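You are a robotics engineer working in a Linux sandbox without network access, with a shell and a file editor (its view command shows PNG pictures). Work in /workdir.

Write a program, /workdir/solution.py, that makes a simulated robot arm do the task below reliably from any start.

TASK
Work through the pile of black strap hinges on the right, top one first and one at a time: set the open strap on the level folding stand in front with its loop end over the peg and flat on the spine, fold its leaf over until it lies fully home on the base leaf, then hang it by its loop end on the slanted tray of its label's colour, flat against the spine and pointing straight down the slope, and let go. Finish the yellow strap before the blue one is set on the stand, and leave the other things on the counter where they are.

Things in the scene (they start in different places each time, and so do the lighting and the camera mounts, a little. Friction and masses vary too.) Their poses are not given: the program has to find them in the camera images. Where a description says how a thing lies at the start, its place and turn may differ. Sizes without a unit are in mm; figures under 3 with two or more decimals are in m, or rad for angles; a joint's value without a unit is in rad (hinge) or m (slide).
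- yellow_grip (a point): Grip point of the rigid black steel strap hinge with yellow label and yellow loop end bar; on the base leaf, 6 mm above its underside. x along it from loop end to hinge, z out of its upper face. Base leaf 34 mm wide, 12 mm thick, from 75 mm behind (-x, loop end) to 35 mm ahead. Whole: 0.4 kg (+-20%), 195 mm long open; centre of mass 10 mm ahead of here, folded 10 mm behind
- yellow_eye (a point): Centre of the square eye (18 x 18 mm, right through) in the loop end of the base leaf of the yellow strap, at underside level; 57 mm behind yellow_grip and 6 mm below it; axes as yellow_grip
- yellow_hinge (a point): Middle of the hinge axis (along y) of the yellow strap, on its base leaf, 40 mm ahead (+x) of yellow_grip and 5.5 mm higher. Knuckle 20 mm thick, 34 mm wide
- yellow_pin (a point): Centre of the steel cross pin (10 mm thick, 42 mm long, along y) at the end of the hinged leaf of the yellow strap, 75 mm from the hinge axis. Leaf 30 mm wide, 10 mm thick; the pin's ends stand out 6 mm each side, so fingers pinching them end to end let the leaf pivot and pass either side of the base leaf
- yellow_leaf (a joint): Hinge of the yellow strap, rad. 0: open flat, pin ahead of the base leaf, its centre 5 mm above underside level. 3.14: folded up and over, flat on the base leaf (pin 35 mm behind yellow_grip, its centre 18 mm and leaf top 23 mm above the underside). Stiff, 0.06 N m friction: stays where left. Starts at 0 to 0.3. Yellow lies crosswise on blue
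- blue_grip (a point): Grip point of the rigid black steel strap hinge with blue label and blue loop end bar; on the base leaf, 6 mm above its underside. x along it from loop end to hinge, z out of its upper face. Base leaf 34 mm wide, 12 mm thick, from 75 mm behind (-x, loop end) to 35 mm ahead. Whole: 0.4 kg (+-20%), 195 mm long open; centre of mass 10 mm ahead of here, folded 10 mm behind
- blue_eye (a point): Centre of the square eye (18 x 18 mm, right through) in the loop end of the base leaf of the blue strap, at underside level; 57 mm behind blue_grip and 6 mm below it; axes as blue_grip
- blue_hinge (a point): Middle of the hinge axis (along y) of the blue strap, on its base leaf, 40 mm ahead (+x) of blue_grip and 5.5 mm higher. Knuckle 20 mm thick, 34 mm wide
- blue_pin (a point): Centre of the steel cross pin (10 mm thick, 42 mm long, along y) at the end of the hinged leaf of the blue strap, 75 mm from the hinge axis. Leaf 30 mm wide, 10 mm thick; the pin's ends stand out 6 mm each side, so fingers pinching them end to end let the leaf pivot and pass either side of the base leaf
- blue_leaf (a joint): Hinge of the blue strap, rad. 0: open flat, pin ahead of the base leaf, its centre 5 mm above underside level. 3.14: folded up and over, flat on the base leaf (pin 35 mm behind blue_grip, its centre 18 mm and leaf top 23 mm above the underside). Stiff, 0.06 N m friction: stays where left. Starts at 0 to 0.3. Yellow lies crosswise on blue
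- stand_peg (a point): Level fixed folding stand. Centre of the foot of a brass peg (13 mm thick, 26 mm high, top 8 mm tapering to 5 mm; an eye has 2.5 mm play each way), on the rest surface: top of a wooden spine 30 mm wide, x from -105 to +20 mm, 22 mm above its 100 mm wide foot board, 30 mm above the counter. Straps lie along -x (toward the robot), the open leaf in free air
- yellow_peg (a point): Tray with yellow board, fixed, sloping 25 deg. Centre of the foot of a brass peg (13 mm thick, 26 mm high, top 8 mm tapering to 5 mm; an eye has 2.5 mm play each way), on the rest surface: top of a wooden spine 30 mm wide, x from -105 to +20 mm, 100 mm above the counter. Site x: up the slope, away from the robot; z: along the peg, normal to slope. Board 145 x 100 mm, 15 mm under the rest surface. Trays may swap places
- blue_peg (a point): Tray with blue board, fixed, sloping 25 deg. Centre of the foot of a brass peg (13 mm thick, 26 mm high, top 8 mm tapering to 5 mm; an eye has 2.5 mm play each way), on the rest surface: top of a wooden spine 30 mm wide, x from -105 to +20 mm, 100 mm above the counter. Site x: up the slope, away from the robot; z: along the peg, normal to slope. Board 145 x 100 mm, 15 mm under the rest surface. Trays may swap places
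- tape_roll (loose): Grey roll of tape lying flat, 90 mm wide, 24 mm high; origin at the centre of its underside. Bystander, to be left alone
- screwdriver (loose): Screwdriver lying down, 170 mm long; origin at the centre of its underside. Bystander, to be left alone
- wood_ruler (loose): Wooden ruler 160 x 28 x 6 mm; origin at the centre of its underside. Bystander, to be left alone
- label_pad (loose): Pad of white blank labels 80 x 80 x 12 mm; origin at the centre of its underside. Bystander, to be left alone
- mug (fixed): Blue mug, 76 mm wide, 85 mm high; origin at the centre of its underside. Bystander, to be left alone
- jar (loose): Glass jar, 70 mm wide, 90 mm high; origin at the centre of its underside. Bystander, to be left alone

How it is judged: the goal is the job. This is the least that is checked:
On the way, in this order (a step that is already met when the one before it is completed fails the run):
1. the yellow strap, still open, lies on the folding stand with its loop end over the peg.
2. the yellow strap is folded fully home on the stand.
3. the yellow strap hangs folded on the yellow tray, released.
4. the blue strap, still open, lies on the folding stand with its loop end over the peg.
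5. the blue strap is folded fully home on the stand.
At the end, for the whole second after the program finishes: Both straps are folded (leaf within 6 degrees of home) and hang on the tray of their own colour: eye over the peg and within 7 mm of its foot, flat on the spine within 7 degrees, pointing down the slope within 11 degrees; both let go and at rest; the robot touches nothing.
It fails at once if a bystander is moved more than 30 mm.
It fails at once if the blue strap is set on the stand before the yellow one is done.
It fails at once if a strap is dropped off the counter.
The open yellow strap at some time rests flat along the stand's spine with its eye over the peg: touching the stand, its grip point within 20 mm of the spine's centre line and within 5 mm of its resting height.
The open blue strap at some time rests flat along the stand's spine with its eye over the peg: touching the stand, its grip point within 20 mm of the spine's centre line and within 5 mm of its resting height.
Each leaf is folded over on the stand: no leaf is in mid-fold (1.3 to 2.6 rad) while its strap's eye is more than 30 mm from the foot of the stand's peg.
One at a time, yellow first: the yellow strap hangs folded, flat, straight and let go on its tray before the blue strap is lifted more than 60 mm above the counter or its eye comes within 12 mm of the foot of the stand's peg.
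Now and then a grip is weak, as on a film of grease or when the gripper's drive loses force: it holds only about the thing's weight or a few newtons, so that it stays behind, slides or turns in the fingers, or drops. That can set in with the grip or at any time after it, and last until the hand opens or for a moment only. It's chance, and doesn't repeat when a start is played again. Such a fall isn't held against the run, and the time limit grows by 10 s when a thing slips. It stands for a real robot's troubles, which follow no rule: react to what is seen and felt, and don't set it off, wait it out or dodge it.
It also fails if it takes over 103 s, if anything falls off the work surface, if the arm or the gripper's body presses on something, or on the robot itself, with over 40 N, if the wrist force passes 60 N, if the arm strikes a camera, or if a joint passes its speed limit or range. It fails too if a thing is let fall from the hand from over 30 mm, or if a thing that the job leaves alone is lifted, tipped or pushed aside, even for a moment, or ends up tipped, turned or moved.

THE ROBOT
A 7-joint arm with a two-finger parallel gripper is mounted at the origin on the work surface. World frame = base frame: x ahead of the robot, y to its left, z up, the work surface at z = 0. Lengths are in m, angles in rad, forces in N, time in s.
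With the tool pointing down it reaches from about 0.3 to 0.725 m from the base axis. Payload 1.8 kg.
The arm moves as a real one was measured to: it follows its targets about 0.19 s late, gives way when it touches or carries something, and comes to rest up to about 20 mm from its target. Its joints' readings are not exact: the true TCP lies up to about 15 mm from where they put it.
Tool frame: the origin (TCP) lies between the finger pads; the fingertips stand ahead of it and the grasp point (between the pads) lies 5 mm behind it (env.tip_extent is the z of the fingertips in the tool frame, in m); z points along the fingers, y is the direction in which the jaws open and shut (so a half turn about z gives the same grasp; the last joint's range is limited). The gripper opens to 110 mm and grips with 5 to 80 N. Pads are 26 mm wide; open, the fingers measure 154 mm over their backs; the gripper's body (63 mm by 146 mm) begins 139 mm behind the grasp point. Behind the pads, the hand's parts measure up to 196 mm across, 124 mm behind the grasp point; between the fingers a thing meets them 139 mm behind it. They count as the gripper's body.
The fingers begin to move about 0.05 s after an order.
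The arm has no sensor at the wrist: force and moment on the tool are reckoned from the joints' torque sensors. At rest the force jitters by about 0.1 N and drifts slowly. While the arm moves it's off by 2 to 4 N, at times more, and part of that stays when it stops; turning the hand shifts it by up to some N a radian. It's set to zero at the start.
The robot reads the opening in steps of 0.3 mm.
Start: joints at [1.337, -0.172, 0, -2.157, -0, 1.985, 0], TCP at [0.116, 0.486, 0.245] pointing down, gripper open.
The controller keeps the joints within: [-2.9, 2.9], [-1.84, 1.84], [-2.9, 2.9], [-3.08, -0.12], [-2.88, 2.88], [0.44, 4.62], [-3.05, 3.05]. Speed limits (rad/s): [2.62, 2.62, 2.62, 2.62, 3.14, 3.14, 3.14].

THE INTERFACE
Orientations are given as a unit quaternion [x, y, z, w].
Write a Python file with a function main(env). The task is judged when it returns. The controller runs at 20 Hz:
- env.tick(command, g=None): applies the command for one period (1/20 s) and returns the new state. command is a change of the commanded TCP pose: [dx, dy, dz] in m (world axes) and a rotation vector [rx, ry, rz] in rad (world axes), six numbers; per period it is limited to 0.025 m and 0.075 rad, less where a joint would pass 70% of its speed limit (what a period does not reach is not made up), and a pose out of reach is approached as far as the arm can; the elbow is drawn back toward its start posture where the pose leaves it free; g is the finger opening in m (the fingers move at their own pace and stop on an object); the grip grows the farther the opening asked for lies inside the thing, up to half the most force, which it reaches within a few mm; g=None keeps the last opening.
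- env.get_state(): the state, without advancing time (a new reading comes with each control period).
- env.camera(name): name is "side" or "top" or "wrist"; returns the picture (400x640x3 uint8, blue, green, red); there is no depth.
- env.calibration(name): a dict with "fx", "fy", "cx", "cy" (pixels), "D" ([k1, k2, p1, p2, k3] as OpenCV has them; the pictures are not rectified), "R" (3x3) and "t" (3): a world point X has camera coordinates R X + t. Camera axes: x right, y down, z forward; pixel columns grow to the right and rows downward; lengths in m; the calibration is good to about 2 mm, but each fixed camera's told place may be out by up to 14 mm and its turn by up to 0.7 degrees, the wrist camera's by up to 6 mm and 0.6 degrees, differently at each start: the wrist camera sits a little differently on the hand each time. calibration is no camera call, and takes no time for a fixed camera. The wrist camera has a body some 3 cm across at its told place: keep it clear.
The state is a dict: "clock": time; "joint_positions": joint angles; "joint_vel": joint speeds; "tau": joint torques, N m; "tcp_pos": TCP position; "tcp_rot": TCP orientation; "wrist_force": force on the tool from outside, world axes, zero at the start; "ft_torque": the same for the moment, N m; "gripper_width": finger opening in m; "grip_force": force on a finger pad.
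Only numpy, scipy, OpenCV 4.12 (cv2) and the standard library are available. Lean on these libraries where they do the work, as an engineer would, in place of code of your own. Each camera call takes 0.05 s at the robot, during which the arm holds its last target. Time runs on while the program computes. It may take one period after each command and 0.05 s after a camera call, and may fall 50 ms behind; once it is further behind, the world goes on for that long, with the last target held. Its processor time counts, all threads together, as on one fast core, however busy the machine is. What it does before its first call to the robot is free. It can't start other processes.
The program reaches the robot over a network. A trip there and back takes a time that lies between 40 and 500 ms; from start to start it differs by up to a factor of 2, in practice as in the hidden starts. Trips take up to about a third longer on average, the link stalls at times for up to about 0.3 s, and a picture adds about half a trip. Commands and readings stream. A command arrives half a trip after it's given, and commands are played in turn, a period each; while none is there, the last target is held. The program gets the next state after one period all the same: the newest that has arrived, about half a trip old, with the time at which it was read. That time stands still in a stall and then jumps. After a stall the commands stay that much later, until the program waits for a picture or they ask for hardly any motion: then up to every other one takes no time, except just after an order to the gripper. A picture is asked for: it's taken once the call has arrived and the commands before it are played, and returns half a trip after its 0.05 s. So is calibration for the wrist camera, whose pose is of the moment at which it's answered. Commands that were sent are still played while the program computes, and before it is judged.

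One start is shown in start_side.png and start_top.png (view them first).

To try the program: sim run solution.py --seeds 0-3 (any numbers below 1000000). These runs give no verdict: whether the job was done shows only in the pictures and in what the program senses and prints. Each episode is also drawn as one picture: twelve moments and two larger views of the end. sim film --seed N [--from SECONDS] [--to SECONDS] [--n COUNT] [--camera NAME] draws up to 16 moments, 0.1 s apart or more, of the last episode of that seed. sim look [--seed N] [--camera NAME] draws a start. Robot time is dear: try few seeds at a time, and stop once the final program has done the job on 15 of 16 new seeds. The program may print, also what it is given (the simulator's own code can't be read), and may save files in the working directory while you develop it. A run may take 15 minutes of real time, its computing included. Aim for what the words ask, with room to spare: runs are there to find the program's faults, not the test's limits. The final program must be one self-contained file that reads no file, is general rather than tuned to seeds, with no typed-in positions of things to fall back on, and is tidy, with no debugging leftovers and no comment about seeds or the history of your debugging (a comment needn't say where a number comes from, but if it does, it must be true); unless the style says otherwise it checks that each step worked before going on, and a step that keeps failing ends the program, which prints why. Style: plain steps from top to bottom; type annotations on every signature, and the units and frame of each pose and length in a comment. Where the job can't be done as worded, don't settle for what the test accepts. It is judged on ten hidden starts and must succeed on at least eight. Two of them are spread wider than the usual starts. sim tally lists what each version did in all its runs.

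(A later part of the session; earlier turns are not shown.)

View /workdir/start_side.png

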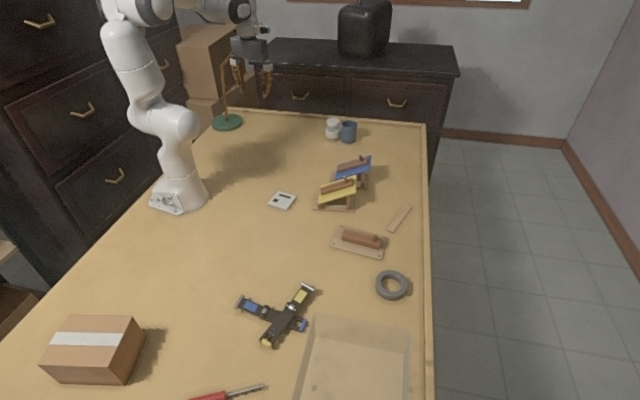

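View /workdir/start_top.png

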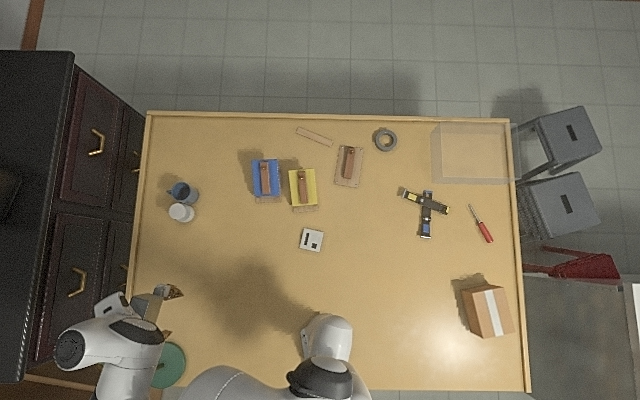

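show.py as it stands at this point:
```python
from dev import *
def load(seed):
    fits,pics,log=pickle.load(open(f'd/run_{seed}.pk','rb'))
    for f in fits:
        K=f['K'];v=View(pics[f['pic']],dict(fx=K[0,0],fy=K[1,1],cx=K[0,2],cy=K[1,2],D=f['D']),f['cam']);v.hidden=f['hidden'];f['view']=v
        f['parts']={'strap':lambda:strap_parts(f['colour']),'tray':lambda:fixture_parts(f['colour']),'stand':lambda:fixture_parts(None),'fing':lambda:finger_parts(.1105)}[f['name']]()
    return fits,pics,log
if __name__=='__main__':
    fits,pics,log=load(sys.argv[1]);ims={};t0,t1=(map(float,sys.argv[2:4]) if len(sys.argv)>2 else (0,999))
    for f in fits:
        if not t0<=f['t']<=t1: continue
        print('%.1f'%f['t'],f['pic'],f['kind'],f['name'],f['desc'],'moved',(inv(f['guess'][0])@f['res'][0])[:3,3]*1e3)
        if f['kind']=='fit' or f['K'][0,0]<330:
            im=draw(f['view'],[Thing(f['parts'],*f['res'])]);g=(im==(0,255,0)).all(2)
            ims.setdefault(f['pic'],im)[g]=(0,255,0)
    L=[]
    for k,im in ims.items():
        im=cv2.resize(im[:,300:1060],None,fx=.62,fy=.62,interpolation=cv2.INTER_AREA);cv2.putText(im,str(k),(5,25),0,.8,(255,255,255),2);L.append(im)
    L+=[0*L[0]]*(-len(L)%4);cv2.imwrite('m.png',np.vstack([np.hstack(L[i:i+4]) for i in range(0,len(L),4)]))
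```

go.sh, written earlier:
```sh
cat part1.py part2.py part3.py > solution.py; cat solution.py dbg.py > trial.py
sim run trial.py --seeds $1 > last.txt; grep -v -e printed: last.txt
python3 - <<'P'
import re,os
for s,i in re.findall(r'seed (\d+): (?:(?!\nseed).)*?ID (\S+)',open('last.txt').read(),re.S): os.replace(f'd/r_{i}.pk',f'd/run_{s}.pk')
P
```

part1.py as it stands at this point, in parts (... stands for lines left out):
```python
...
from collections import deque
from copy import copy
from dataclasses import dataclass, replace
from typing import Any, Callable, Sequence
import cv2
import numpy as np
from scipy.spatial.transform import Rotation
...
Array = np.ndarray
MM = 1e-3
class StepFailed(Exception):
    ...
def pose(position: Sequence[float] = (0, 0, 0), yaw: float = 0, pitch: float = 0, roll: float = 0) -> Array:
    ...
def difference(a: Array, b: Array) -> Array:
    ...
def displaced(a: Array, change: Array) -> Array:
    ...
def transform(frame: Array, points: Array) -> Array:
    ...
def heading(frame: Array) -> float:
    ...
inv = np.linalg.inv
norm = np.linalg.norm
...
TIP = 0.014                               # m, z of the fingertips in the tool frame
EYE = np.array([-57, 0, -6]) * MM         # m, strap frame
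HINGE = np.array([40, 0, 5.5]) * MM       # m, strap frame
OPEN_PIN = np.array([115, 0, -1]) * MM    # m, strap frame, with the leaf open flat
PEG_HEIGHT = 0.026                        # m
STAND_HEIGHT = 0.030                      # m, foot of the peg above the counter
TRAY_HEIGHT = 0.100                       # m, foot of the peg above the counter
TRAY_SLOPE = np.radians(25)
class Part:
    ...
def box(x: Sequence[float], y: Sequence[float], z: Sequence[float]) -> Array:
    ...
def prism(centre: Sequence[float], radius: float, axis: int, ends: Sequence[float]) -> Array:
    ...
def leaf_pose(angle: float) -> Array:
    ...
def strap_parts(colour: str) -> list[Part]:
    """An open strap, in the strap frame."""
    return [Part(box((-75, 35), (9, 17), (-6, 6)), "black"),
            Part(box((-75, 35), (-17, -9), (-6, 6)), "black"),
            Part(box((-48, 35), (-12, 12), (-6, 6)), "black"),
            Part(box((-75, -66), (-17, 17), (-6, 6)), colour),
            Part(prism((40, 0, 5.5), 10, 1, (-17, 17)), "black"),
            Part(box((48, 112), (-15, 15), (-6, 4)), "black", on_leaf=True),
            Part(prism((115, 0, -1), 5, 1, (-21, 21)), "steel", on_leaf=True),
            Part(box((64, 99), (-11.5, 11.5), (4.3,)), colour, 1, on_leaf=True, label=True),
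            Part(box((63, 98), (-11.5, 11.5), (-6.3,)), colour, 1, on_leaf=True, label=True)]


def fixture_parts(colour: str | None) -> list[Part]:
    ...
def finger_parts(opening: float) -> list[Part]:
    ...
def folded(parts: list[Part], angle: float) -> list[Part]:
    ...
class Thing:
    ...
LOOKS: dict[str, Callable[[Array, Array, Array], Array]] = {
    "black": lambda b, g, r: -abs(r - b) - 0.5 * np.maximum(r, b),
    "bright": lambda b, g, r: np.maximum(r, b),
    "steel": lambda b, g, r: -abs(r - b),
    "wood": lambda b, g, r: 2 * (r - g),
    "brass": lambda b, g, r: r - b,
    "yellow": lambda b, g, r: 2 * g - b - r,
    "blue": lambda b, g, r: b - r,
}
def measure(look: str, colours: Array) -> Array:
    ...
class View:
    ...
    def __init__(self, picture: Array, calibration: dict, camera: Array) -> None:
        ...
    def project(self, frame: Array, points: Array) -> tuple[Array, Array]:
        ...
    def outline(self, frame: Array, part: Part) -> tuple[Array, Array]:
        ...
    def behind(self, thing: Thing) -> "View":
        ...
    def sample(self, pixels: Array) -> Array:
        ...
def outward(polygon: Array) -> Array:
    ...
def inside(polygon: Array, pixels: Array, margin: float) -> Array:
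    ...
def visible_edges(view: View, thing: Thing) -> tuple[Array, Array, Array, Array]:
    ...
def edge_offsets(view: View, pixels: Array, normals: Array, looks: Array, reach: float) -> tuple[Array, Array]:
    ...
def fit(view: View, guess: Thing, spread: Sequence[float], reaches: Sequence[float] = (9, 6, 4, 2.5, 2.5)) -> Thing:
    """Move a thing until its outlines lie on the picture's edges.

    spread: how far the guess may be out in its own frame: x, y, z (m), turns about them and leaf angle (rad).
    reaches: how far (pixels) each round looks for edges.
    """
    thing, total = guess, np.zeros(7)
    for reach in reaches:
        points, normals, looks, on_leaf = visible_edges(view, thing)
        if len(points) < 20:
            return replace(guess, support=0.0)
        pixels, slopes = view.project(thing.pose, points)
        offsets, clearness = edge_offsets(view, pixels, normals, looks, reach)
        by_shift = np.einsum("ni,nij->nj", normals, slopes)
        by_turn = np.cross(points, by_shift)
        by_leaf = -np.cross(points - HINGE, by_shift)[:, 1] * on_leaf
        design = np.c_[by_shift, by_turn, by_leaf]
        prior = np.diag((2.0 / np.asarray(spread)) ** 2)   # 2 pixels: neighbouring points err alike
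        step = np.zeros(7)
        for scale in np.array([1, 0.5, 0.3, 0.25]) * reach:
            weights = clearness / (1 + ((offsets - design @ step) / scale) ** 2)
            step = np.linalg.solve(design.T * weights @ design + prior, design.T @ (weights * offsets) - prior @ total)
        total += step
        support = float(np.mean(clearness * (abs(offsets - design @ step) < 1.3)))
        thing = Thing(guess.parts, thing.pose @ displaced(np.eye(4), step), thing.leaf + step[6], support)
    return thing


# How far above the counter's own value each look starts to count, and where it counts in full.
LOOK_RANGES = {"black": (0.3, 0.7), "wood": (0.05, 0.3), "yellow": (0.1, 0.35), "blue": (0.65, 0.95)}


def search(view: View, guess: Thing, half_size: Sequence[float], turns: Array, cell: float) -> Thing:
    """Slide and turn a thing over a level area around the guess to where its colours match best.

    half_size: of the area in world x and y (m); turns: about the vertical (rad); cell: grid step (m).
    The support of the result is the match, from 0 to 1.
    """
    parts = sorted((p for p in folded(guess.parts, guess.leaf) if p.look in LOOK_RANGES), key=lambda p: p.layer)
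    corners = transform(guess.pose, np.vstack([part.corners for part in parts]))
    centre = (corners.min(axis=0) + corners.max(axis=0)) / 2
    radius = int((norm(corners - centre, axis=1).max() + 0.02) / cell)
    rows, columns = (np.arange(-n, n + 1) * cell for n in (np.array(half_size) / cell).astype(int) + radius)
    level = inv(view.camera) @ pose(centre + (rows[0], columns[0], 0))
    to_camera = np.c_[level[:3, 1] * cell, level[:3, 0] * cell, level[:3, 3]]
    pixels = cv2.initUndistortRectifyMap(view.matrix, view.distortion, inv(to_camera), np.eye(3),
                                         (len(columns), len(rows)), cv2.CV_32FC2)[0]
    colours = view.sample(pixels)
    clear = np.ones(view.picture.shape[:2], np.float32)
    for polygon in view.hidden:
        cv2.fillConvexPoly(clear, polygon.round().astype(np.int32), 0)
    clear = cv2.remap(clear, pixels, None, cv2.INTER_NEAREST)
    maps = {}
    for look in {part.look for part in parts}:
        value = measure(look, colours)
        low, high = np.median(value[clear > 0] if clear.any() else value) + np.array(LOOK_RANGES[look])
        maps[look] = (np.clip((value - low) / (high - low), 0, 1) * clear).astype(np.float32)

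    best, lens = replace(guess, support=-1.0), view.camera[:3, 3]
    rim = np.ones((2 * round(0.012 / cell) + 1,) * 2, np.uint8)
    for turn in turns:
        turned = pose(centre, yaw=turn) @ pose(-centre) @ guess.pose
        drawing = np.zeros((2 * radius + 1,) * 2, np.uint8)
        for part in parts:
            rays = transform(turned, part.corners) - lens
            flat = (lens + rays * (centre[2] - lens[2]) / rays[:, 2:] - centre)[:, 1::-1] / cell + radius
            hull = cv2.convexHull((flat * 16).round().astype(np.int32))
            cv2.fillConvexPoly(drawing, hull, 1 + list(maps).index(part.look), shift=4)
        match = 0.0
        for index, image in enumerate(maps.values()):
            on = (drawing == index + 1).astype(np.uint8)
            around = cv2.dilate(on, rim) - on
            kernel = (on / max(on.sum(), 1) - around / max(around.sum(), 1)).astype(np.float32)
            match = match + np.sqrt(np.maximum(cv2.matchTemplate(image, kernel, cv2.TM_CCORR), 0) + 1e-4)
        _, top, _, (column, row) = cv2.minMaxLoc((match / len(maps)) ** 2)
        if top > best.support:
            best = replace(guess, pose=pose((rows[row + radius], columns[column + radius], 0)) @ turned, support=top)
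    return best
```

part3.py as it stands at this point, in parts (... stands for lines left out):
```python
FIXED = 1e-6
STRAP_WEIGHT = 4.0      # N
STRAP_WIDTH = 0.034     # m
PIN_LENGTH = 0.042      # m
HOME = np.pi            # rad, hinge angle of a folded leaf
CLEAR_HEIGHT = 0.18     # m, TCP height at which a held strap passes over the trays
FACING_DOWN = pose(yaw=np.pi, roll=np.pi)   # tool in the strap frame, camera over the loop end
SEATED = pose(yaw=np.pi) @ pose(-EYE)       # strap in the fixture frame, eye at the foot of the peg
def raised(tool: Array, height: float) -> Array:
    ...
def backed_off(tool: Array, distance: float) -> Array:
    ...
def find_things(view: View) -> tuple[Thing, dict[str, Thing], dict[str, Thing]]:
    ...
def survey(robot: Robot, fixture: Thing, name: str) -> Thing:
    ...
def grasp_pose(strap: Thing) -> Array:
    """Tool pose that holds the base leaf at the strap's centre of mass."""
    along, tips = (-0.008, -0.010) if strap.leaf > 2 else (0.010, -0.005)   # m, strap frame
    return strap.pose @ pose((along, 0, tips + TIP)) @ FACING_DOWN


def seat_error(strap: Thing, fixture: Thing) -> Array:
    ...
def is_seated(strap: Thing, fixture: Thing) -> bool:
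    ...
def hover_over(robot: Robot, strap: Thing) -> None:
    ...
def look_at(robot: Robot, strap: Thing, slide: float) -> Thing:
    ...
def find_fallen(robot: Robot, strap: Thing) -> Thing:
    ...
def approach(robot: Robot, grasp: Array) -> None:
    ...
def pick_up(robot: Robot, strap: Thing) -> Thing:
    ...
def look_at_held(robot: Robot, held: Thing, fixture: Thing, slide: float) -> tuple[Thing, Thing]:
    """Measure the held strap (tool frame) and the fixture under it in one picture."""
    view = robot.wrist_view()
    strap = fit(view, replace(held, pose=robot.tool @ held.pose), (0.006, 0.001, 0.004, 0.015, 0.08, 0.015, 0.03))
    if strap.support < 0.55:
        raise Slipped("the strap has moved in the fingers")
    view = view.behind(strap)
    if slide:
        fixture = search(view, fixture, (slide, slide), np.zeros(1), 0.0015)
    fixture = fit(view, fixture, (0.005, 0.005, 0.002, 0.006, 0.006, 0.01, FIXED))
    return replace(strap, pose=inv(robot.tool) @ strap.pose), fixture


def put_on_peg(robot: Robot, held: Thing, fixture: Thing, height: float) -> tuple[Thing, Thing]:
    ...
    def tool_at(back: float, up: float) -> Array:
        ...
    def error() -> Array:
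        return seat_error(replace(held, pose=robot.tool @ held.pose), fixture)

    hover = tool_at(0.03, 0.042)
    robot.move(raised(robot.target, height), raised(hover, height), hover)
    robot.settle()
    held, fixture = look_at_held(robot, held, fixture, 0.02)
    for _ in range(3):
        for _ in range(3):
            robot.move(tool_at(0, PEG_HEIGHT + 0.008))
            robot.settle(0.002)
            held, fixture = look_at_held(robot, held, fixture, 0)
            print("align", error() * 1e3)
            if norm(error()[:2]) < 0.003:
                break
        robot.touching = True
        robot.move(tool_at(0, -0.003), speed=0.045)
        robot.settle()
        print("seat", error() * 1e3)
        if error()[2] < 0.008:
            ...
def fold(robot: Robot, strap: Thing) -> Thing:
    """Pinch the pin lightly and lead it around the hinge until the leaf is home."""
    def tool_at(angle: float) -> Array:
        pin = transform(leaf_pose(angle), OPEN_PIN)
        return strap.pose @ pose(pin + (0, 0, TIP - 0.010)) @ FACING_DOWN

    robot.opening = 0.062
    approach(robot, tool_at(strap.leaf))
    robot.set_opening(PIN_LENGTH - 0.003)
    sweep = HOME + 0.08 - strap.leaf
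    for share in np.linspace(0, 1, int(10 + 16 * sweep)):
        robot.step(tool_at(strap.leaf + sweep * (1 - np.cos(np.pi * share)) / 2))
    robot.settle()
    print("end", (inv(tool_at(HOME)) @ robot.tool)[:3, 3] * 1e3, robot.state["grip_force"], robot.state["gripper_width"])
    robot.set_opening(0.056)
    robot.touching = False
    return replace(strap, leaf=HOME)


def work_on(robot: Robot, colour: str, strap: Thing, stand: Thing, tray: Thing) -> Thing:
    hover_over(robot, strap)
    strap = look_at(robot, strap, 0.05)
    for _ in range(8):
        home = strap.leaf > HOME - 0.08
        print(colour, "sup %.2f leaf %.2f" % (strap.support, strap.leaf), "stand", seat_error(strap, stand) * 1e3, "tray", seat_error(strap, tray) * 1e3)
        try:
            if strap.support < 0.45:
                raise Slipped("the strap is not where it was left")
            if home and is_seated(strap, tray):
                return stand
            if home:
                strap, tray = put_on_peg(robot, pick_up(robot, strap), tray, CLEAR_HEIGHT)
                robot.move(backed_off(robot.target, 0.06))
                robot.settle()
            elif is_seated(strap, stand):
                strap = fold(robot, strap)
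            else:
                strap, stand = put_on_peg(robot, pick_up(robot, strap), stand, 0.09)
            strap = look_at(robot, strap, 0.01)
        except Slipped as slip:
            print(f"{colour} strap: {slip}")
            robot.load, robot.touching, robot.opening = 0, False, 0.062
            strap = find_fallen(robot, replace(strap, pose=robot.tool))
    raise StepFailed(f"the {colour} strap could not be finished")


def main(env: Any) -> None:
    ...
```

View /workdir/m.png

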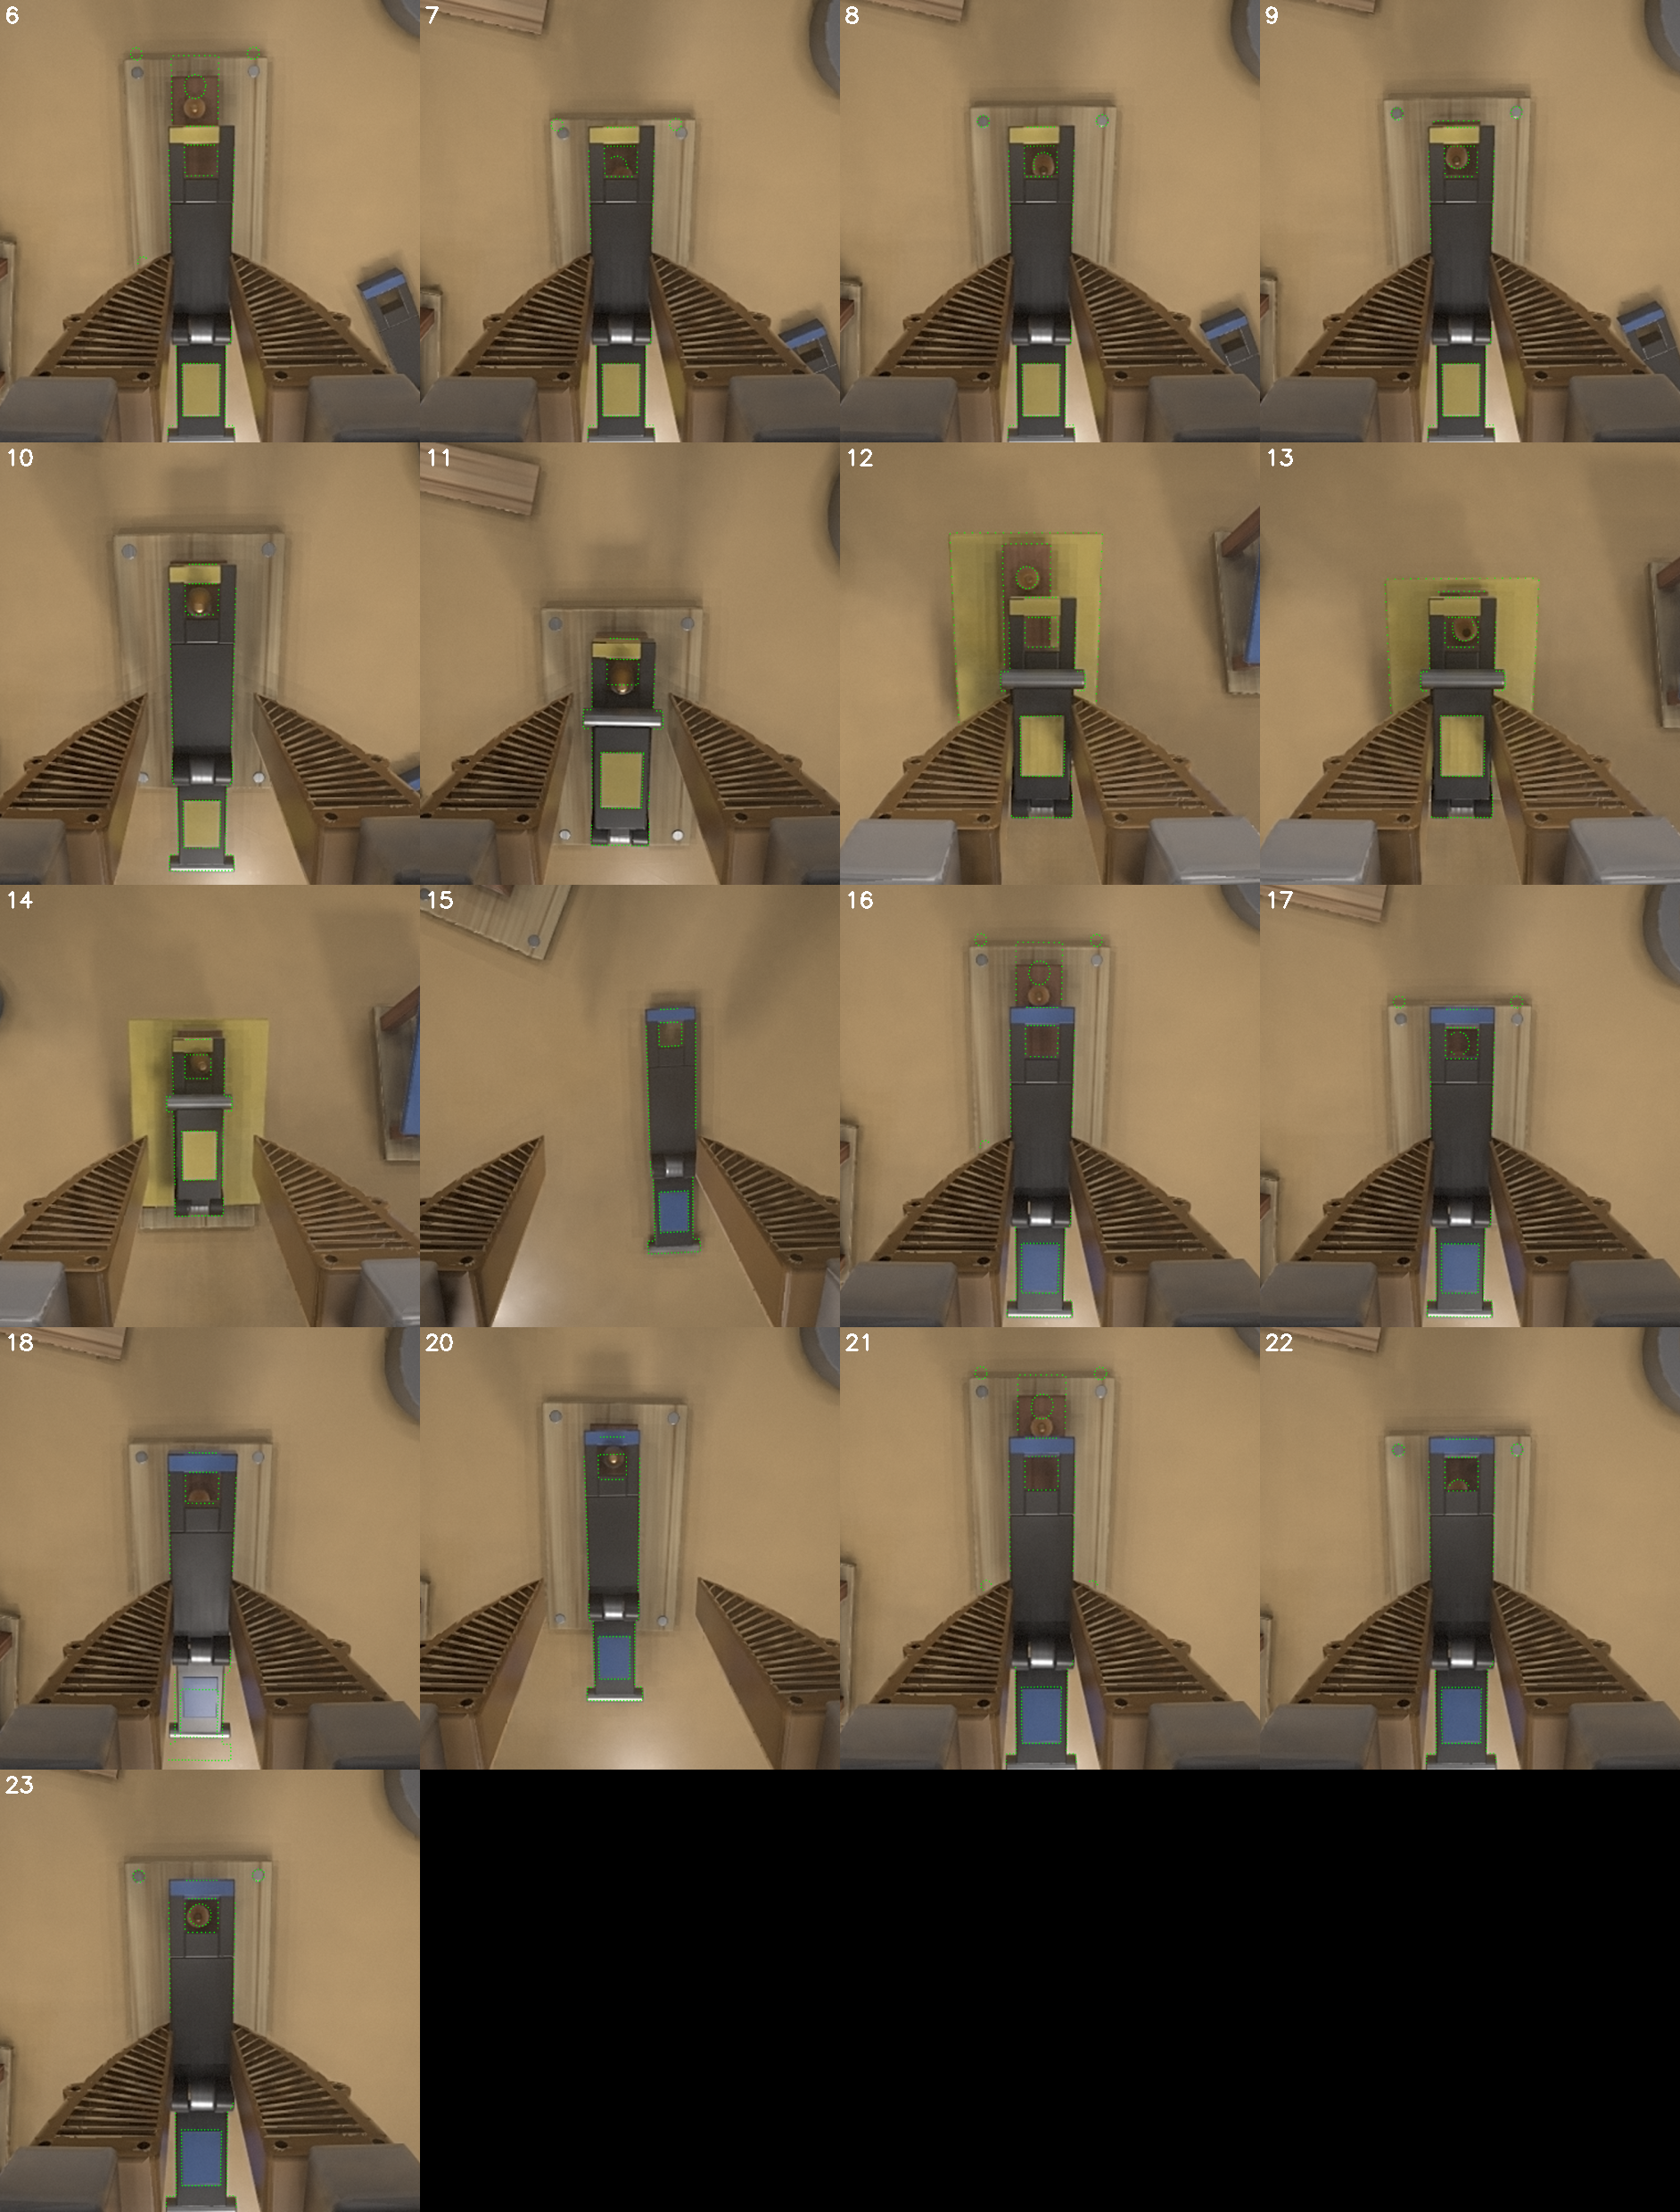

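```bash
cd /workdir; python3 - <<'E'
s=open('part1.py').read()
s=s.replace("(np.clip((value - low) / (high - low), 0, 1) * clear)","((np.clip((value - low) / (high - low), 0, 1) - 0.5) * clear)")
open('part1.py','w').write(s)
E
cat > dev5.py <<'E'
from show import *
from collections import defaultdict
SEATED = pose(yaw=np.pi) @ pose(-EYE)
S=defaultdict(list)
for seed in range(4):
    fits,pics,log=load(seed);last={};prev=None
    for f in fits:
        v=f['view']
        if f['kind']=='search' and f['name'] in('stand','tray') and f['t']>10:
            g=Thing(f['parts'],f['guess'][0]);r=search(v,g,*f['args']);o=fit(v,r,(0.005, 0.005, 0.002, 0.006, 0.006, 0.01, 1e-6));print(seed,f['name'],(inv(r.pose)@o.pose)[:3,3]*1e3,(inv(g.pose)@o.pose)[:3,3]*1e3,'%.2f %.2f'%(r.support,o.support))
        if f['kind']=='fit' and f['name'] in('stand','tray'): last=Thing(f['parts'],*f['res'])
        if f['kind']=='fit' and f['name']=='strap' and f['res'][2]>.7:
            o=Thing(f['parts'],*f['res']);fo=o.leaf>2
            if last and abs((inv(last.pose)@o.pose@inv(SEATED))[:3,3]).max()<.006:
                fx=fit(v.behind(o),last,(.003,.003,.003,.003,.003,.01,1e-6));rel=inv(fx.pose)@o.pose@inv(SEATED)
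                print('    seated',rel[:3,3]*1e3,'%.2f'%fx.support,'%.2f'%o.leaf)
                g=Thing(o.parts,fx.pose@pose((*rel[:2,3],0),heading(rel))@SEATED,np.pi if fo else o.leaf)
                o=fit(v,g,(.003,.003,1e-4,.001,.001,.02,1e-6 if fo else .1),(3,2.5,2.5))
                P,N,L,ol=visible_edges(v,o);px,sl=v.project(o.pose,P);off,cl=edge_offsets(v,px,N,L,4);d=np.einsum('ni,nij->nj',N,sl)
                P=P.copy();P[ol]=transform(inv(leaf_pose(o.leaf)),P[ol])
                for p,dd,l,ff,c in zip(P,d,L,off,cl):
                    a=np.argmax(abs(dd[:2]))
                    if c>.5 and abs(dd[a])>.9*norm(dd[:2]): S['fold' if fo else 'open',str(l),'xy'[a],int(np.sign(dd[a])),int(round(p[a]*1e3))].append(ff/dd[a]*1e3)
for k in sorted(S):
    if len(S[k])>20: print(k,len(S[k]),np.percentile(S[k],[25,50,75]))
E
python3 dev5.py
```

```text
0 stand [0.5 1.8 0.4] [-1.5  4.4  0.4] 0.38 0.57
    seated [-1.2 -1.5 -1.8] 0.78 0.12
    seated [ 1.3 -0.3 -0.2] 0.85 3.13
0 tray [-0.1 -0.5  0.4] [-1.5  8.5  1. ] 0.46 0.76
    seated [-2.  -0.4  0.8] 0.92 3.09
0 stand [ 0.7 -0.3 -0. ] [ 0.5  1.2 -0. ] 0.38 0.57
    seated [-2.  -0.3 -1.6] 0.73 0.25
    seated [ 1.4 -0.5 -1.1] 0.86 3.11
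0 tray [ 0.4 -0.6  0.9] [ 0.8 10.   0.8] 0.49 0.81
    seated [-2.2  0.   1.2] 0.91 3.09
1 stand [ 0.5 -0.1  0. ] [-0.5  4.5  0. ] 0.24 0.62
    seated [ 0.3 -0.9 -2. ] 0.75 0.05
    seated [ 1.3  0.1 -1.6] 0.78 3.11
1 tray [ 1.1 -1.6  1.2] [-1.8  7.3  2.7] 0.29 0.72
    seated [-3.3  0.7 -1.8] 0.74 3.12
1 stand [0.4 0.1 0.2] [0.4 0.1 0.2] 0.24 0.67
1 stand [ 0.3 -1.   0.2] [0.4 0.5 0.2] 0.23 0.68
    seated [-0.3 -0.4 -1.8] 0.71 -0.00
    seated [ 0.6 -0.1 -1.8] 0.76 3.10
1 tray [ 0.8 -0.8  3.5] [ 1.5 11.3  3.2] 0.35 0.85
    seated [-2.4 -0.8  0.7] 0.91 3.09
2 stand [ 1.2  0.4 -0.1] [-1.6  3.6 -0.1] 0.33 0.56
    seated [ 0.3 -1.4 -3. ] 0.79 0.02
    seated [ 0.1 -1.8 -2.1] 0.61 3.10
2 tray [-0.7 -0.7  1.2] [-0.3 11.3  1.1] 0.43 0.83
    seated [-2.6 -0.3  0.6] 0.91 3.10
2 stand [ 1.2 -0.2 -0.1] [-0.2  1.4 -0.1] 0.32 0.59
    seated [ 0.8 -1.3 -2.2] 0.54 0.16
    seated [ 1.2 -1.4 -2.5] 0.58 3.10
2 tray [ 2.  -0.5  1.1] [-0.8  8.5  2.4] 0.51 0.80
    seated [-2.5  0.3  0.5] 0.92 3.08
3 stand [ 0.6 -1.7 -0.1] [-0.8  2.8 -0.1] 0.22 0.55
    seated [-2.2 -0.4 -2.3] 0.79 0.18
    seated [ 0.2 -0.3 -1.7] 0.76 3.11
3 tray [-0.6 -0.7 -0.8] [-0.4  9.8 -0.7] 0.33 0.83
    seated [-3.1 -0.5  1.2] 0.83 3.11
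3 stand [ 0.9 -0.4  0. ] [ 0.9 -0.4  0. ] 0.23 0.49
    seated [-1.3 -1.6 -2.2] 0.75 0.03
    seated [-1.2 -1.  -4.2] 0.76 3.13
3 tray [ 0.8 -1.   0.7] [-1.1  8.3  1.5] 0.40 0.82
    seated [-2.4  1.   1.2] 0.79 3.08
('fold', 'black', 'x', -1, -48) 110 [-0.9  1.3  2.4]
('fold', 'black', 'x', 1, 49) 255 [-1.4 -0.8 -0.5]
('fold', 'black', 'y', -1, -17) 582 [-0.1  0.   0.2]
('fold', 'black', 'y', -1, 9) 74 [-2.2 -1.1 -0.1]
('fold', 'black', 'y', 1, -9) 81 [-0.3  0.8  2.2]
('fold', 'black', 'y', 1, 17) 459 [-0.4 -0.2 -0. ]
('fold', 'blue', 'x', -1, -75) 66 [-1.2 -0.3 -0. ]
('fold', 'blue', 'x', 1, -66) 64 [-0.9 -0.3 -0.2]
('fold', 'bright', 'x', -1, 98) 189 [0.8 1.1 1.4]
('fold', 'bright', 'x', 1, 63) 180 [0.  0.3 0.4]
('fold', 'bright', 'y', -1, -12) 261 [0.3 0.4 0.5]
('fold', 'bright', 'y', 1, 12) 257 [-0.5 -0.2  0. ]
('fold', 'steel', 'x', -1, 119) 26 [1.4 1.8 2. ]
('fold', 'steel', 'x', -1, 120) 25 [-0.7 -0.2  1.6]
('fold', 'steel', 'x', 1, 110) 29 [-2.4 -0.5  0.3]
('fold', 'steel', 'x', 1, 111) 33 [-1.6 -1.  -0.4]
('fold', 'steel', 'y', -1, -21) 71 [-0.3 -0.   0.3]
('fold', 'steel', 'y', 1, 21) 64 [-0.4  0.5  1.2]
('fold', 'yellow', 'x', -1, -75) 65 [-1.1 -0.8 -0.1]
('fold', 'yellow', 'x', 1, -66) 60 [-0.4  0.2  0.8]
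('open', 'black', 'x', -1, -48) 57 [-1.5  0.   1.5]
('open', 'black', 'y', -1, -17) 339 [0.1 0.2 0.3]
('open', 'black', 'y', -1, -15) 174 [0.2 0.3 0.5]
('open', 'black', 'y', -1, 9) 41 [-1.9 -0.   0.4]
('open', 'black', 'y', 1, -9) 44 [-0.5  0.5  1.2]
('open', 'black', 'y', 1, 15) 174 [-0.4 -0.3 -0.2]
('open', 'black', 'y', 1, 17) 348 [-0.4 -0.2 -0.1]
('open', 'blue', 'x', -1, -75) 40 [-0.1 -0.1  0. ]
('open', 'blue', 'x', 1, -66) 39 [0.4 0.5 0.7]
('open', 'bright', 'x', -1, 64) 94 [-1.  -0.6 -0.4]
('open', 'bright', 'x', 1, 99) 90 [-1.5 -0.8  0.1]
('open', 'bright', 'y', -1, -12) 121 [0.4 0.5 0.6]
('open', 'bright', 'y', 1, 12) 120 [-0.4 -0.2 -0.2]
('open', 'steel', 'x', 1, 119) 78 [0.1 0.3 0.4]
('open', 'steel', 'y', -1, -21) 28 [0.3 1.2 2. ]
('open', 'steel', 'y', 1, 21) 29 [-1.9 -1.5 -0.6]
('open', 'yellow', 'x', -1, -75) 36 [-0.6 -0.1  0. ]
('open', 'yellow', 'x', 1, -66) 38 [0.3 0.7 1.5]
```

```bash
cd /workdir; python3 - <<'E'
s=open('part1.py').read()
s=s.replace("(64, 99), (-11.5, 11.5), (4.3,)","(63.3, 98), (-11.1, 11.1), (4.3,)").replace("(63, 98), (-11.5, 11.5), (-6.3,)","(62.8, 97.3), (-11.1, 11.1), (-6.3,)")
s=s.replace("(9, 17)","(9, 16.8)").replace("(-17, -9)","(-16.8, -9)").replace("(-17, 17)","(-16.8, 16.8)").replace("(48, 112), (-15, 15)","(48, 112), (-14.8, 14.8)").replace("5.5), 10, 1","5.5), 9.6, 1")
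s=s.replace('''# How far above''','''def best_fit(view: View, guesses: Sequence[Thing], spread: Sequence[float]) -> Thing:
    """Fit from several guesses and keep the result that the picture supports best."""
    rough = sorted((fit(view, guess, spread, (10, 5)) for guess in guesses), key=lambda thing: -thing.support)
    return max((fit(view, thing, spread) for thing in rough[:3]), key=lambda thing: thing.support)


# How far above''')
open('part1.py','w').write(s)
s=open('part3.py').read()
s=s.replace('''    if strap.support < 0.55:
        raise''','''    if strap.support < 0.7:
        shifts = [pose((0, 0, z), pitch=turn) for z in (0, 0.008) for turn in np.radians(np.arange(-42, 43, 7))]
        guesses = [strap] + [replace(held, pose=robot.tool @ shift @ held.pose) for shift in shifts]
        strap = best_fit(view, guesses, (0.01, 0.001, 0.006, 0.015, 0.1, 0.015, 0.03))
        print("refit", strap.support, difference(inv(robot.tool) @ strap.pose, held.pose) * 1e3)
    if strap.support < 0.5:
        raise''')
s=s.replace('''        print("seat", error() * 1e3)
        if error()[2] < 0.008:''','''        held, fixture = look_at_held(robot, held, fixture, 0)
        print("seat", error() * 1e3)
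        if is_seated(replace(held, pose=robot.tool @ held.pose), fixture):''')
s=s.replace('print("align", error() * 1e3)','print("align", error()[:3] * 1e3, "%.2f %.2f" % (held.support, fixture.support))')
s=s.replace('''"stand", seat_error(strap, stand) * 1e3, "tray", seat_error(strap, tray) * 1e3)''','''min(seat_error(strap, stand), seat_error(strap, tray), key=norm) * 1e3)''')
s=s.replace("(0.010, -0.005)","(0.010, -0.004)").replace("PIN_LENGTH - 0.003","PIN_LENGTH - 0.0025")
open('part3.py','w').write(s)
E
bash go.sh 4-11 | grep -v -e drawn -e ID
```

```text
seed 4: ran (62.97 s, 0.12 s of it while the program computed)
  peaks (forces smoothed over 0.04 s; joint_speed as a share of its limit): {'wrist_N': 11.19, 'joint_speed': 0.43}
    10.1 yellow sup 0.81 leaf 0.18 [ -160.4  -241.1   -21.8     3.2     1.2 -1704.8]
    16.9 align [ 1.7  3.1 36.1] 0.78 0.69
    17.7 align [-0.  -0.2 34.7] 0.80 0.75
    19.1 seat [ 1.9 -1.8  1.8 -2.8 -7.1 -3.6]
    19.8 yellow sup 0.92 leaf 0.14 [ 1.7 -1.4 -1.4 -1.7 -7.4 -2.9]
    24.8 end [-1.6 -1.   3.6] 8.366217138300271 0.039585
    25.4 yellow sup 0.80 leaf 3.14 [  1.7  -0.5  -1.6  -4.1 -17.  -15.1]
    31.0 align [ 3.5  0.3 33.6] 0.86 0.88
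    31.8 align [ 0.5  0.4 34.5] 0.93 0.86
    33.2 seat [  1.2   0.3   5.8  -0.5 -35.   10.4]
    35.4 yellow sup 0.92 leaf 3.14 [-2.1 -0.2  2.3  4.9 -6.8  8.2]
    38.8 blue sup 0.89 leaf 0.17 [-111.8 -178.2  -33.8    1.5   -2.5   20.6]
    44.7 align [ 1.8 -0.1 34.5] 0.92 0.63
    46.1 seat [ 1.5  0.3 -3.4  4.   8.3 -4.2]
    46.8 blue sup 0.91 leaf 0.11 [ 1.3  0.3 -2.3  0.2 -1.  -4.3]
    51.9 end [-0.7 -0.6  3. ] 8.444343225637567 0.039585
    52.6 blue sup 0.82 leaf 3.13 [ 1.2  1.2 -2.6 -1.6 -1.7 -2.2]
    58.3 align [ 2.2  0.2 32.7] 0.85 0.84
    59.8 seat [ 0.7 -0.9  0.9 -2.7 23.9  2. ]
    61.5 blue sup 0.90 leaf 3.11 [-2.2 -1.9  1.6  6.9  7.7  1.5]
    61.5 done
seed 5: ran (62.92 s, 0.17 s of it while the program computed)
  peaks (forces smoothed over 0.04 s; joint_speed as a share of its limit): {'wrist_N': 15.1, 'joint_speed': 0.48}
    11.4 yellow sup 0.74 leaf -0.01 [  -44.9  -447.    -72.6  -437.2   288.2 -1913.4]
    18.6 align [ 0.5  1.3 36.4] 0.84 0.62
    20.0 seat [  1.6  -0.1  -0.9   4.5 -18.7   2.6]
    20.7 yellow sup 0.85 leaf 0.05 [  1.4   0.1  -2.4  -1.3 -14.    1.6]
    25.6 end [-0.4 -0.1  0. ] 8.292821170325624 0.039585
    26.3 yellow sup 0.85 leaf 3.14 [  1.3  -0.2  -2.2  -4.6 -16.6 -15.7]
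    32.2 align [ 2.8  1.6 34.8] 0.85 0.75
    33.0 align [ 0.1  0.2 35. ] 0.86 0.80
    34.5 seat [  1.7  -0.5   5.6  -3.1 -17.7   6.4]
    36.3 yellow sup 0.85 leaf 3.13 [ -1.7  -1.    4.5 -29.   -2.6   4. ]
    39.4 blue sup 0.95 leaf 0.29 [  59.9 -192.7  -32.2    4.3   -1.1 -343.3]
    44.9 align [ 0.8 -1.1 34.4] 0.80 0.66
    46.3 seat [  0.2  -0.8   0.2   1.7 -22.8   0.9]
    47.0 blue sup 0.79 leaf 0.25 [-0.1 -0.6 -1.3 -1.5 -6.4  1.2]
    51.8 end [-0.4 -0.8  4.5] 4.77554761387097 0.039585
    52.5 blue sup 0.75 leaf 3.15 [ -0.5  -0.4  -4.1  -3.  -11.3 -16.5]
    58.2 align [ 2.6 -0.3 34.9] 0.85 0.76
    59.7 seat [ 2.1 -0.   1.8 -7.4 16.6  5.7]
    61.5 blue sup 0.91 leaf 3.11 [-1.5 -0.2  2.9  5.3  1.8  2.4]
    61.5 done
seed 6: ran (65.03 s, 0.18 s of it while the program computed)
  peaks (forces smoothed over 0.04 s; joint_speed as a share of its limit): {'wrist_N': 7.91, 'joint_speed': 0.5}
    11.0 yellow sup 0.78 leaf 0.14 [ -146.1  -623.2   -21.8  -400.2   308.8 -1779.5]
    19.4 align [ 1.3  2.2 34.1] 0.92 0.70
    20.9 seat [  0.3  -1.2   0.5   1.6 -18.2  -9. ]
    21.5 yellow sup 0.84 leaf 0.16 [  0.5  -0.7  -0.9  -1.2 -10.5  -7.9]
    26.3 end [-0.6 -1.5  5.5] 8.227682298117998 0.039585
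    26.9 yellow sup 0.87 leaf 3.15 [  1.4   0.1  -0.9  -5.5 -16.7 -33.1]
    33.0 align [ 2.3  0.7 33.1] 0.81 0.89
    34.3 seat [-0.6 -0.8  2.3 -4.9 -9.7  3.8]
    35.9 yellow sup 0.86 leaf 3.14 [-1.7 -0.8  0.7  4.6 -1.3  2. ]
    39.5 blue sup 0.92 leaf 0.01 [-237.9 -256.4  -32.6   -2.    -1.5 -413. ]
    45.5 align [ 0.9 -0.1 34.1] 0.90 0.23
    46.9 seat [  1.1   0.2   0.2  -4.9 -14.9   4.2]
    47.5 blue sup 0.90 leaf 0.04 [  0.6   0.4  -0.7  -2.3 -11.    5.4]
    52.7 end [ 0.8 -0.4  2.7] 4.768139831721783 0.039585
    53.5 blue sup 0.87 leaf 3.14 [  1.    0.4  -1.5  -5.6  -7.1 -10.6]
    59.5 align [ 2.3  1.9 34.3] 0.93 0.82
    60.6 align [ 1.1  0.2 32.8] 0.92 0.84
    62.0 seat [  0.2   0.2   4.    0.  -12.1   3.1]
    63.6 blue sup 0.85 leaf 3.12 [-1.3  0.4  2.3  3.5 -3.3  3.9]
    63.6 done
seed 7: ran (61.47 s, 0.18 s of it while the program computed)
  peaks (forces smoothed over 0.04 s; joint_speed as a share of its limit): {'wrist_N': 12.24, 'joint_speed': 0.43}
    9.7 yellow sup 0.77 leaf 0.18 [  -23.1  -313.4   -19.5     2.      0.6 -1402.3]
    16.5 align [ 1.2 -0.2 35.4] 0.88 0.34
    17.9 seat [  1.1   2.3   1.2   3.5 -14.5   7.9]
    18.6 yellow sup 0.91 leaf 0.19 [ 0.9  2.3  0.1 -1.2 -6.3  6.7]
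    23.5 end [-0.7 -0.4  3.5] 8.460016153585457 0.039585
    24.0 yellow sup 0.85 leaf 3.15 [  1.    2.7  -0.5  -1.  -14.6   8. ]
    29.6 align [ 4.6  2.4 35. ] 0.85 0.76
    30.4 align [ 0.7 -0.  34. ] 0.91 0.85
    31.8 seat [  1.2  -0.3   6.   -0.1 -27.9   7.3]
    33.5 yellow sup 0.88 leaf 3.13 [-1.6 -0.9  2.8 33.6 -5.8  3. ]
    36.3 blue sup 0.91 leaf 0.13 [  13.7 -250.5  -31.4    6.9    1.2   14.3]
    42.0 align [ 1.3  0.4 35.6] 0.91 0.54
    43.4 seat [  1.4  -0.7  -0.   -2.4 -10.4   0.1]
    44.4 blue sup 0.92 leaf 0.10 [ 1.1 -0.6 -0.1 -1.5 -1.6  1.1]
    49.3 end [-0.7  0.   2.8] 8.468821908754762 0.039585
    50.0 blue sup 0.80 leaf 3.16 [ -0.8  -0.4  -2.2  -2.2 -14.1  10.7]
    56.8 align [ 1.2  1.3 33.2] 0.89 0.80
    58.3 seat [ 0.4  0.4  2.9 -0.7 -8.6  1.9]
    60.0 blue sup 0.87 leaf 3.12 [-1.3  0.   1.5  3.6  0.3 -0.6]
    60.0 done
seed 8: ran (67.2 s, 0.17 s of it while the program computed)
  peaks (forces smoothed over 0.04 s; joint_speed as a share of its limit): {'wrist_N': 12.88, 'joint_speed': 0.38}
    10.9 yellow sup 0.77 leaf -0.03 [  -63.2  -314.    -17.9    -3.2    -3.  -1530.6]
    19.1 align [ 0.7  1.7 35.4] 0.89 0.71
    20.8 seat [  1.7  -1.3   0.7  -1.8 -25.1  -2. ]
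    21.5 yellow sup 0.92 leaf 0.03 [  1.4  -1.   -0.1  -1.2 -16.9  -0. ]
    26.6 end [-1.6 -1.   2.4] 8.334765233375947 0.039585
    27.5 yellow sup 0.84 leaf 3.15 [  1.5   0.1   0.6  -2.6 -23.7  16.3]
    33.5 align [ 2.7  1.4 30.9] 0.87 0.85
    34.3 align [ 0.4  0.1 34.2] 0.89 0.80
    35.8 seat [  1.4   0.    6.2   0.9 -23.9   5.1]
    37.6 yellow sup 0.91 leaf 3.13 [-2.2 -0.3  3.2  5.3 -6.   4.4]
    41.3 blue sup 0.95 leaf 0.14 [ -16.7 -248.2  -31.2    2.5   -3.   113.9]
    47.4 align [ 1.3  1.2 34.6] 0.90 0.57
    48.8 seat [  1.8  -1.6   0.   -2.5 -16.3   3.2]
    49.5 blue sup 0.92 leaf 0.10 [ 1.5 -1.5 -0.3 -0.4 -4.5  3.5]
    54.7 end [-1.  -0.6  3.4] 8.415350913637667 0.039585
    55.6 blue sup 0.76 leaf 3.14 [  0.5  -0.8  -1.4  -2.1 -12.2  13.8]
    62.5 align [ 1.8  0.8 33.4] 0.95 0.80
    63.9 seat [ 1.3  0.6  3.  -0.1 -6.2  2.1]
    65.7 blue sup 0.85 leaf 3.12 [-1.2 -0.1  2.1  1.5 -0.6  1.1]
    65.7 done
seed 9: ran (67.5 s, 0.16 s of it while the program computed)
  peaks (forces smoothed over 0.04 s; joint_speed as a share of its limit): {'wrist_N': 16.39, 'joint_speed': 0.46}
    9.3 yellow sup 0.77 leaf -0.01 [ -184.9  -292.8   -20.2    -1.3    -2.4 -1189.1]
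    15.9 align [ 1.5  0.4 35.6] 0.92 0.64
    17.3 seat [  1.2  -1.8   0.8  -3.  -23.8  -3.7]
    18.0 yellow sup 0.88 leaf 0.00 [  0.9  -1.4  -1.7  -4.6 -13.3  -1.3]
    23.0 end [-0.8 -1.2  3.6] 8.37433277956734 0.039585
    23.8 yellow sup 0.80 leaf 3.16 [ -0.1  -0.7  -2.6  -7.4 -20.1 -12.5]
    30.3 align [ 2.2  1.  33.8] 0.84 0.79
    31.7 seat [  2.    0.1   5.   -0.1 -23.1   1.9]
    33.5 yellow sup 0.88 leaf 3.15 [-1.8  0.2  3.1 32.5 -4.9 -3.9]
    37.2 blue sup 0.89 leaf 0.10 [-160.4 -221.4  -32.4    2.8    2.1  176.2]
    39.9 blue strap: the fingers have closed on nothing
    42.8 blue sup 0.92 leaf 0.10 [-160.  -219.4  -29.5  -15.8  -14.9  163.2]
    48.6 align [ 1.8  0.6 33.9] 0.92 0.55
    50.0 seat [  1.8  -1.7  -0.7  -4.4 -19.8  -1.5]
    50.7 blue sup 0.90 leaf 0.10 [ 1.3 -1.5 -2.5 -3.5 -7.4 -0.7]
    55.5 end [-0.6 -0.   2.4] 4.8021236395970845 0.039585
    56.2 blue sup 0.76 leaf 3.15 [ -0.7  -1.4  -3.4  -4.6 -15.8  -2. ]
    62.9 align [ 1.9 -0.6 32.6] 0.94 0.79
    64.3 seat [ 0.3 -0.2  1.8 -1.6 11.  -3.6]
    66.0 blue sup 0.88 leaf 3.10 [-1.4 -0.7  1.6  5.2  6.7 -3.2]
    66.0 done
seed 10: ran (59.25 s, 0.12 s of it while the program computed)
  peaks (forces smoothed over 0.04 s; joint_speed as a share of its limit): {'wrist_N': 13.83, 'joint_speed': 0.46}
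    9.6 yellow sup 0.79 leaf 0.07 [ -167.4  -276.1   -20.9    -1.7    -2.7 -1612.4]
    16.0 align [ 0.6  3.4 35.7] 0.91 0.75
    16.7 align [ 0.3  0.  35.1] 0.92 0.67
    18.1 seat [  0.9  -1.1   0.2  -1.9 -21.1   1.5]
    18.7 yellow sup 0.90 leaf 0.11 [  0.4  -1.   -1.   -3.3 -13.5   1.4]
    23.5 end [-0.5 -0.7  3. ] 4.794022942223819 0.039585
    24.1 yellow sup 0.89 leaf 3.15 [  1.   -0.1  -1.   -5.  -18.9   1.7]
    29.8 align [ 1.8  1.  35. ] 0.91 0.80
    31.2 seat [  1.6  -0.2   4.7  -4.8 -20.3   6.9]
    32.9 yellow sup 0.91 leaf 3.13 [-2.   0.8  3.6 35.1 -4.3  4.1]
    36.2 blue sup 0.91 leaf 0.27 [-118.4 -223.9  -31.7    3.    -1.9 -218. ]
    41.5 align [-0.2 -0.2 36.5] 0.87 0.63
    42.8 seat [  1.7  -0.3   0.1   1.6 -12.4   0.4]
    43.4 blue sup 0.89 leaf 0.23 [ 1.8 -0.2 -0.9 -2.5 -3.6  1.1]
    48.0 end [-1.4 -0.2  4. ] 4.790037008006038 0.039585
    48.9 blue sup 0.84 leaf 3.13 [ 1.3 -0.1 -1.2 -3.9 -3.8 -8. ]
    54.8 align [ 2.5 -0.4 33.5] 0.90 0.86
    56.2 seat [ 1.9 -0.4  0.6 -3.7 21.9  2.2]
    57.8 blue sup 0.85 leaf 3.11 [ -1.4  -1.    1.7 -26.5   3.    3.7]
    57.8 done
seed 11: ran (75.16 s, 0.23 s of it while the program computed)
  peaks (forces smoothed over 0.04 s; joint_speed as a share of its limit): {'wrist_N': 9.05, 'joint_speed': 0.42}
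    11.5 yellow sup 0.76 leaf 0.26 [  -45.7  -300.3   -20.     -4.4    -0.5 -2145. ]
    19.5 align [ 0.1  0.8 35.1] 0.90 0.71
    20.9 seat [  0.4  -0.9  -0.1   1.4 -10.2  -0.5]
    21.5 yellow sup 0.84 leaf 0.23 [ 0.5 -0.8 -1.   0.6 -2.4 -4.3]
    26.8 end [ 0.7 -1.   5. ] 8.390040051162941 0.039585
    27.5 yellow sup 0.82 leaf 3.14 [ 1.6  0.1 -1.9 -2.  -7.6 -5.5]
    34.7 align [ 2.   2.7 33.6] 0.90 0.90
    35.6 align [ 0.9 -0.3 34.6] 0.92 0.85
    37.0 seat [ -0.1   0.4   6.4   3.2 -31.9  -1.4]
    38.7 yellow sup 0.94 leaf 3.14 [-2.7  0.   1.9 33.6 -7.6 -4.5]
    42.9 blue sup 0.93 leaf 0.17 [  24.6 -263.7  -31.3   -1.     0.6 -382.7]
    45.9 blue strap: the fingers have closed on nothing
    49.0 blue sup 0.95 leaf 0.22 [  27.1 -263.1  -28.1  -25.8  -32.  -381.5]
    56.1 align [ 0.7  1.6 33.7] 0.92 0.68
    57.5 seat [ -1.4  -1.6   0.6  -0.9 -24.7  -4.1]
    58.1 blue sup 0.87 leaf 0.14 [-1.9 -1.3 -1.7 -2.5 -4.5 -3.9]
    63.4 end [ 1.5 -0.5  5. ] 4.804256490642729 0.039585
    64.2 blue sup 0.83 leaf 3.13 [ 0.5 -1.  -2.6 -4.3 -1.6 -3. ]
    70.6 align [ 1.5  1.5 31.9] 0.91 0.80
    72.0 seat [ 0.1  0.4  1.1 -1.9 13.5  6.3]
    73.7 blue sup 0.88 leaf 3.11 [-1.4  0.5  1.9 35.6  3.8  3.9]
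    73.7 done
8 run
```

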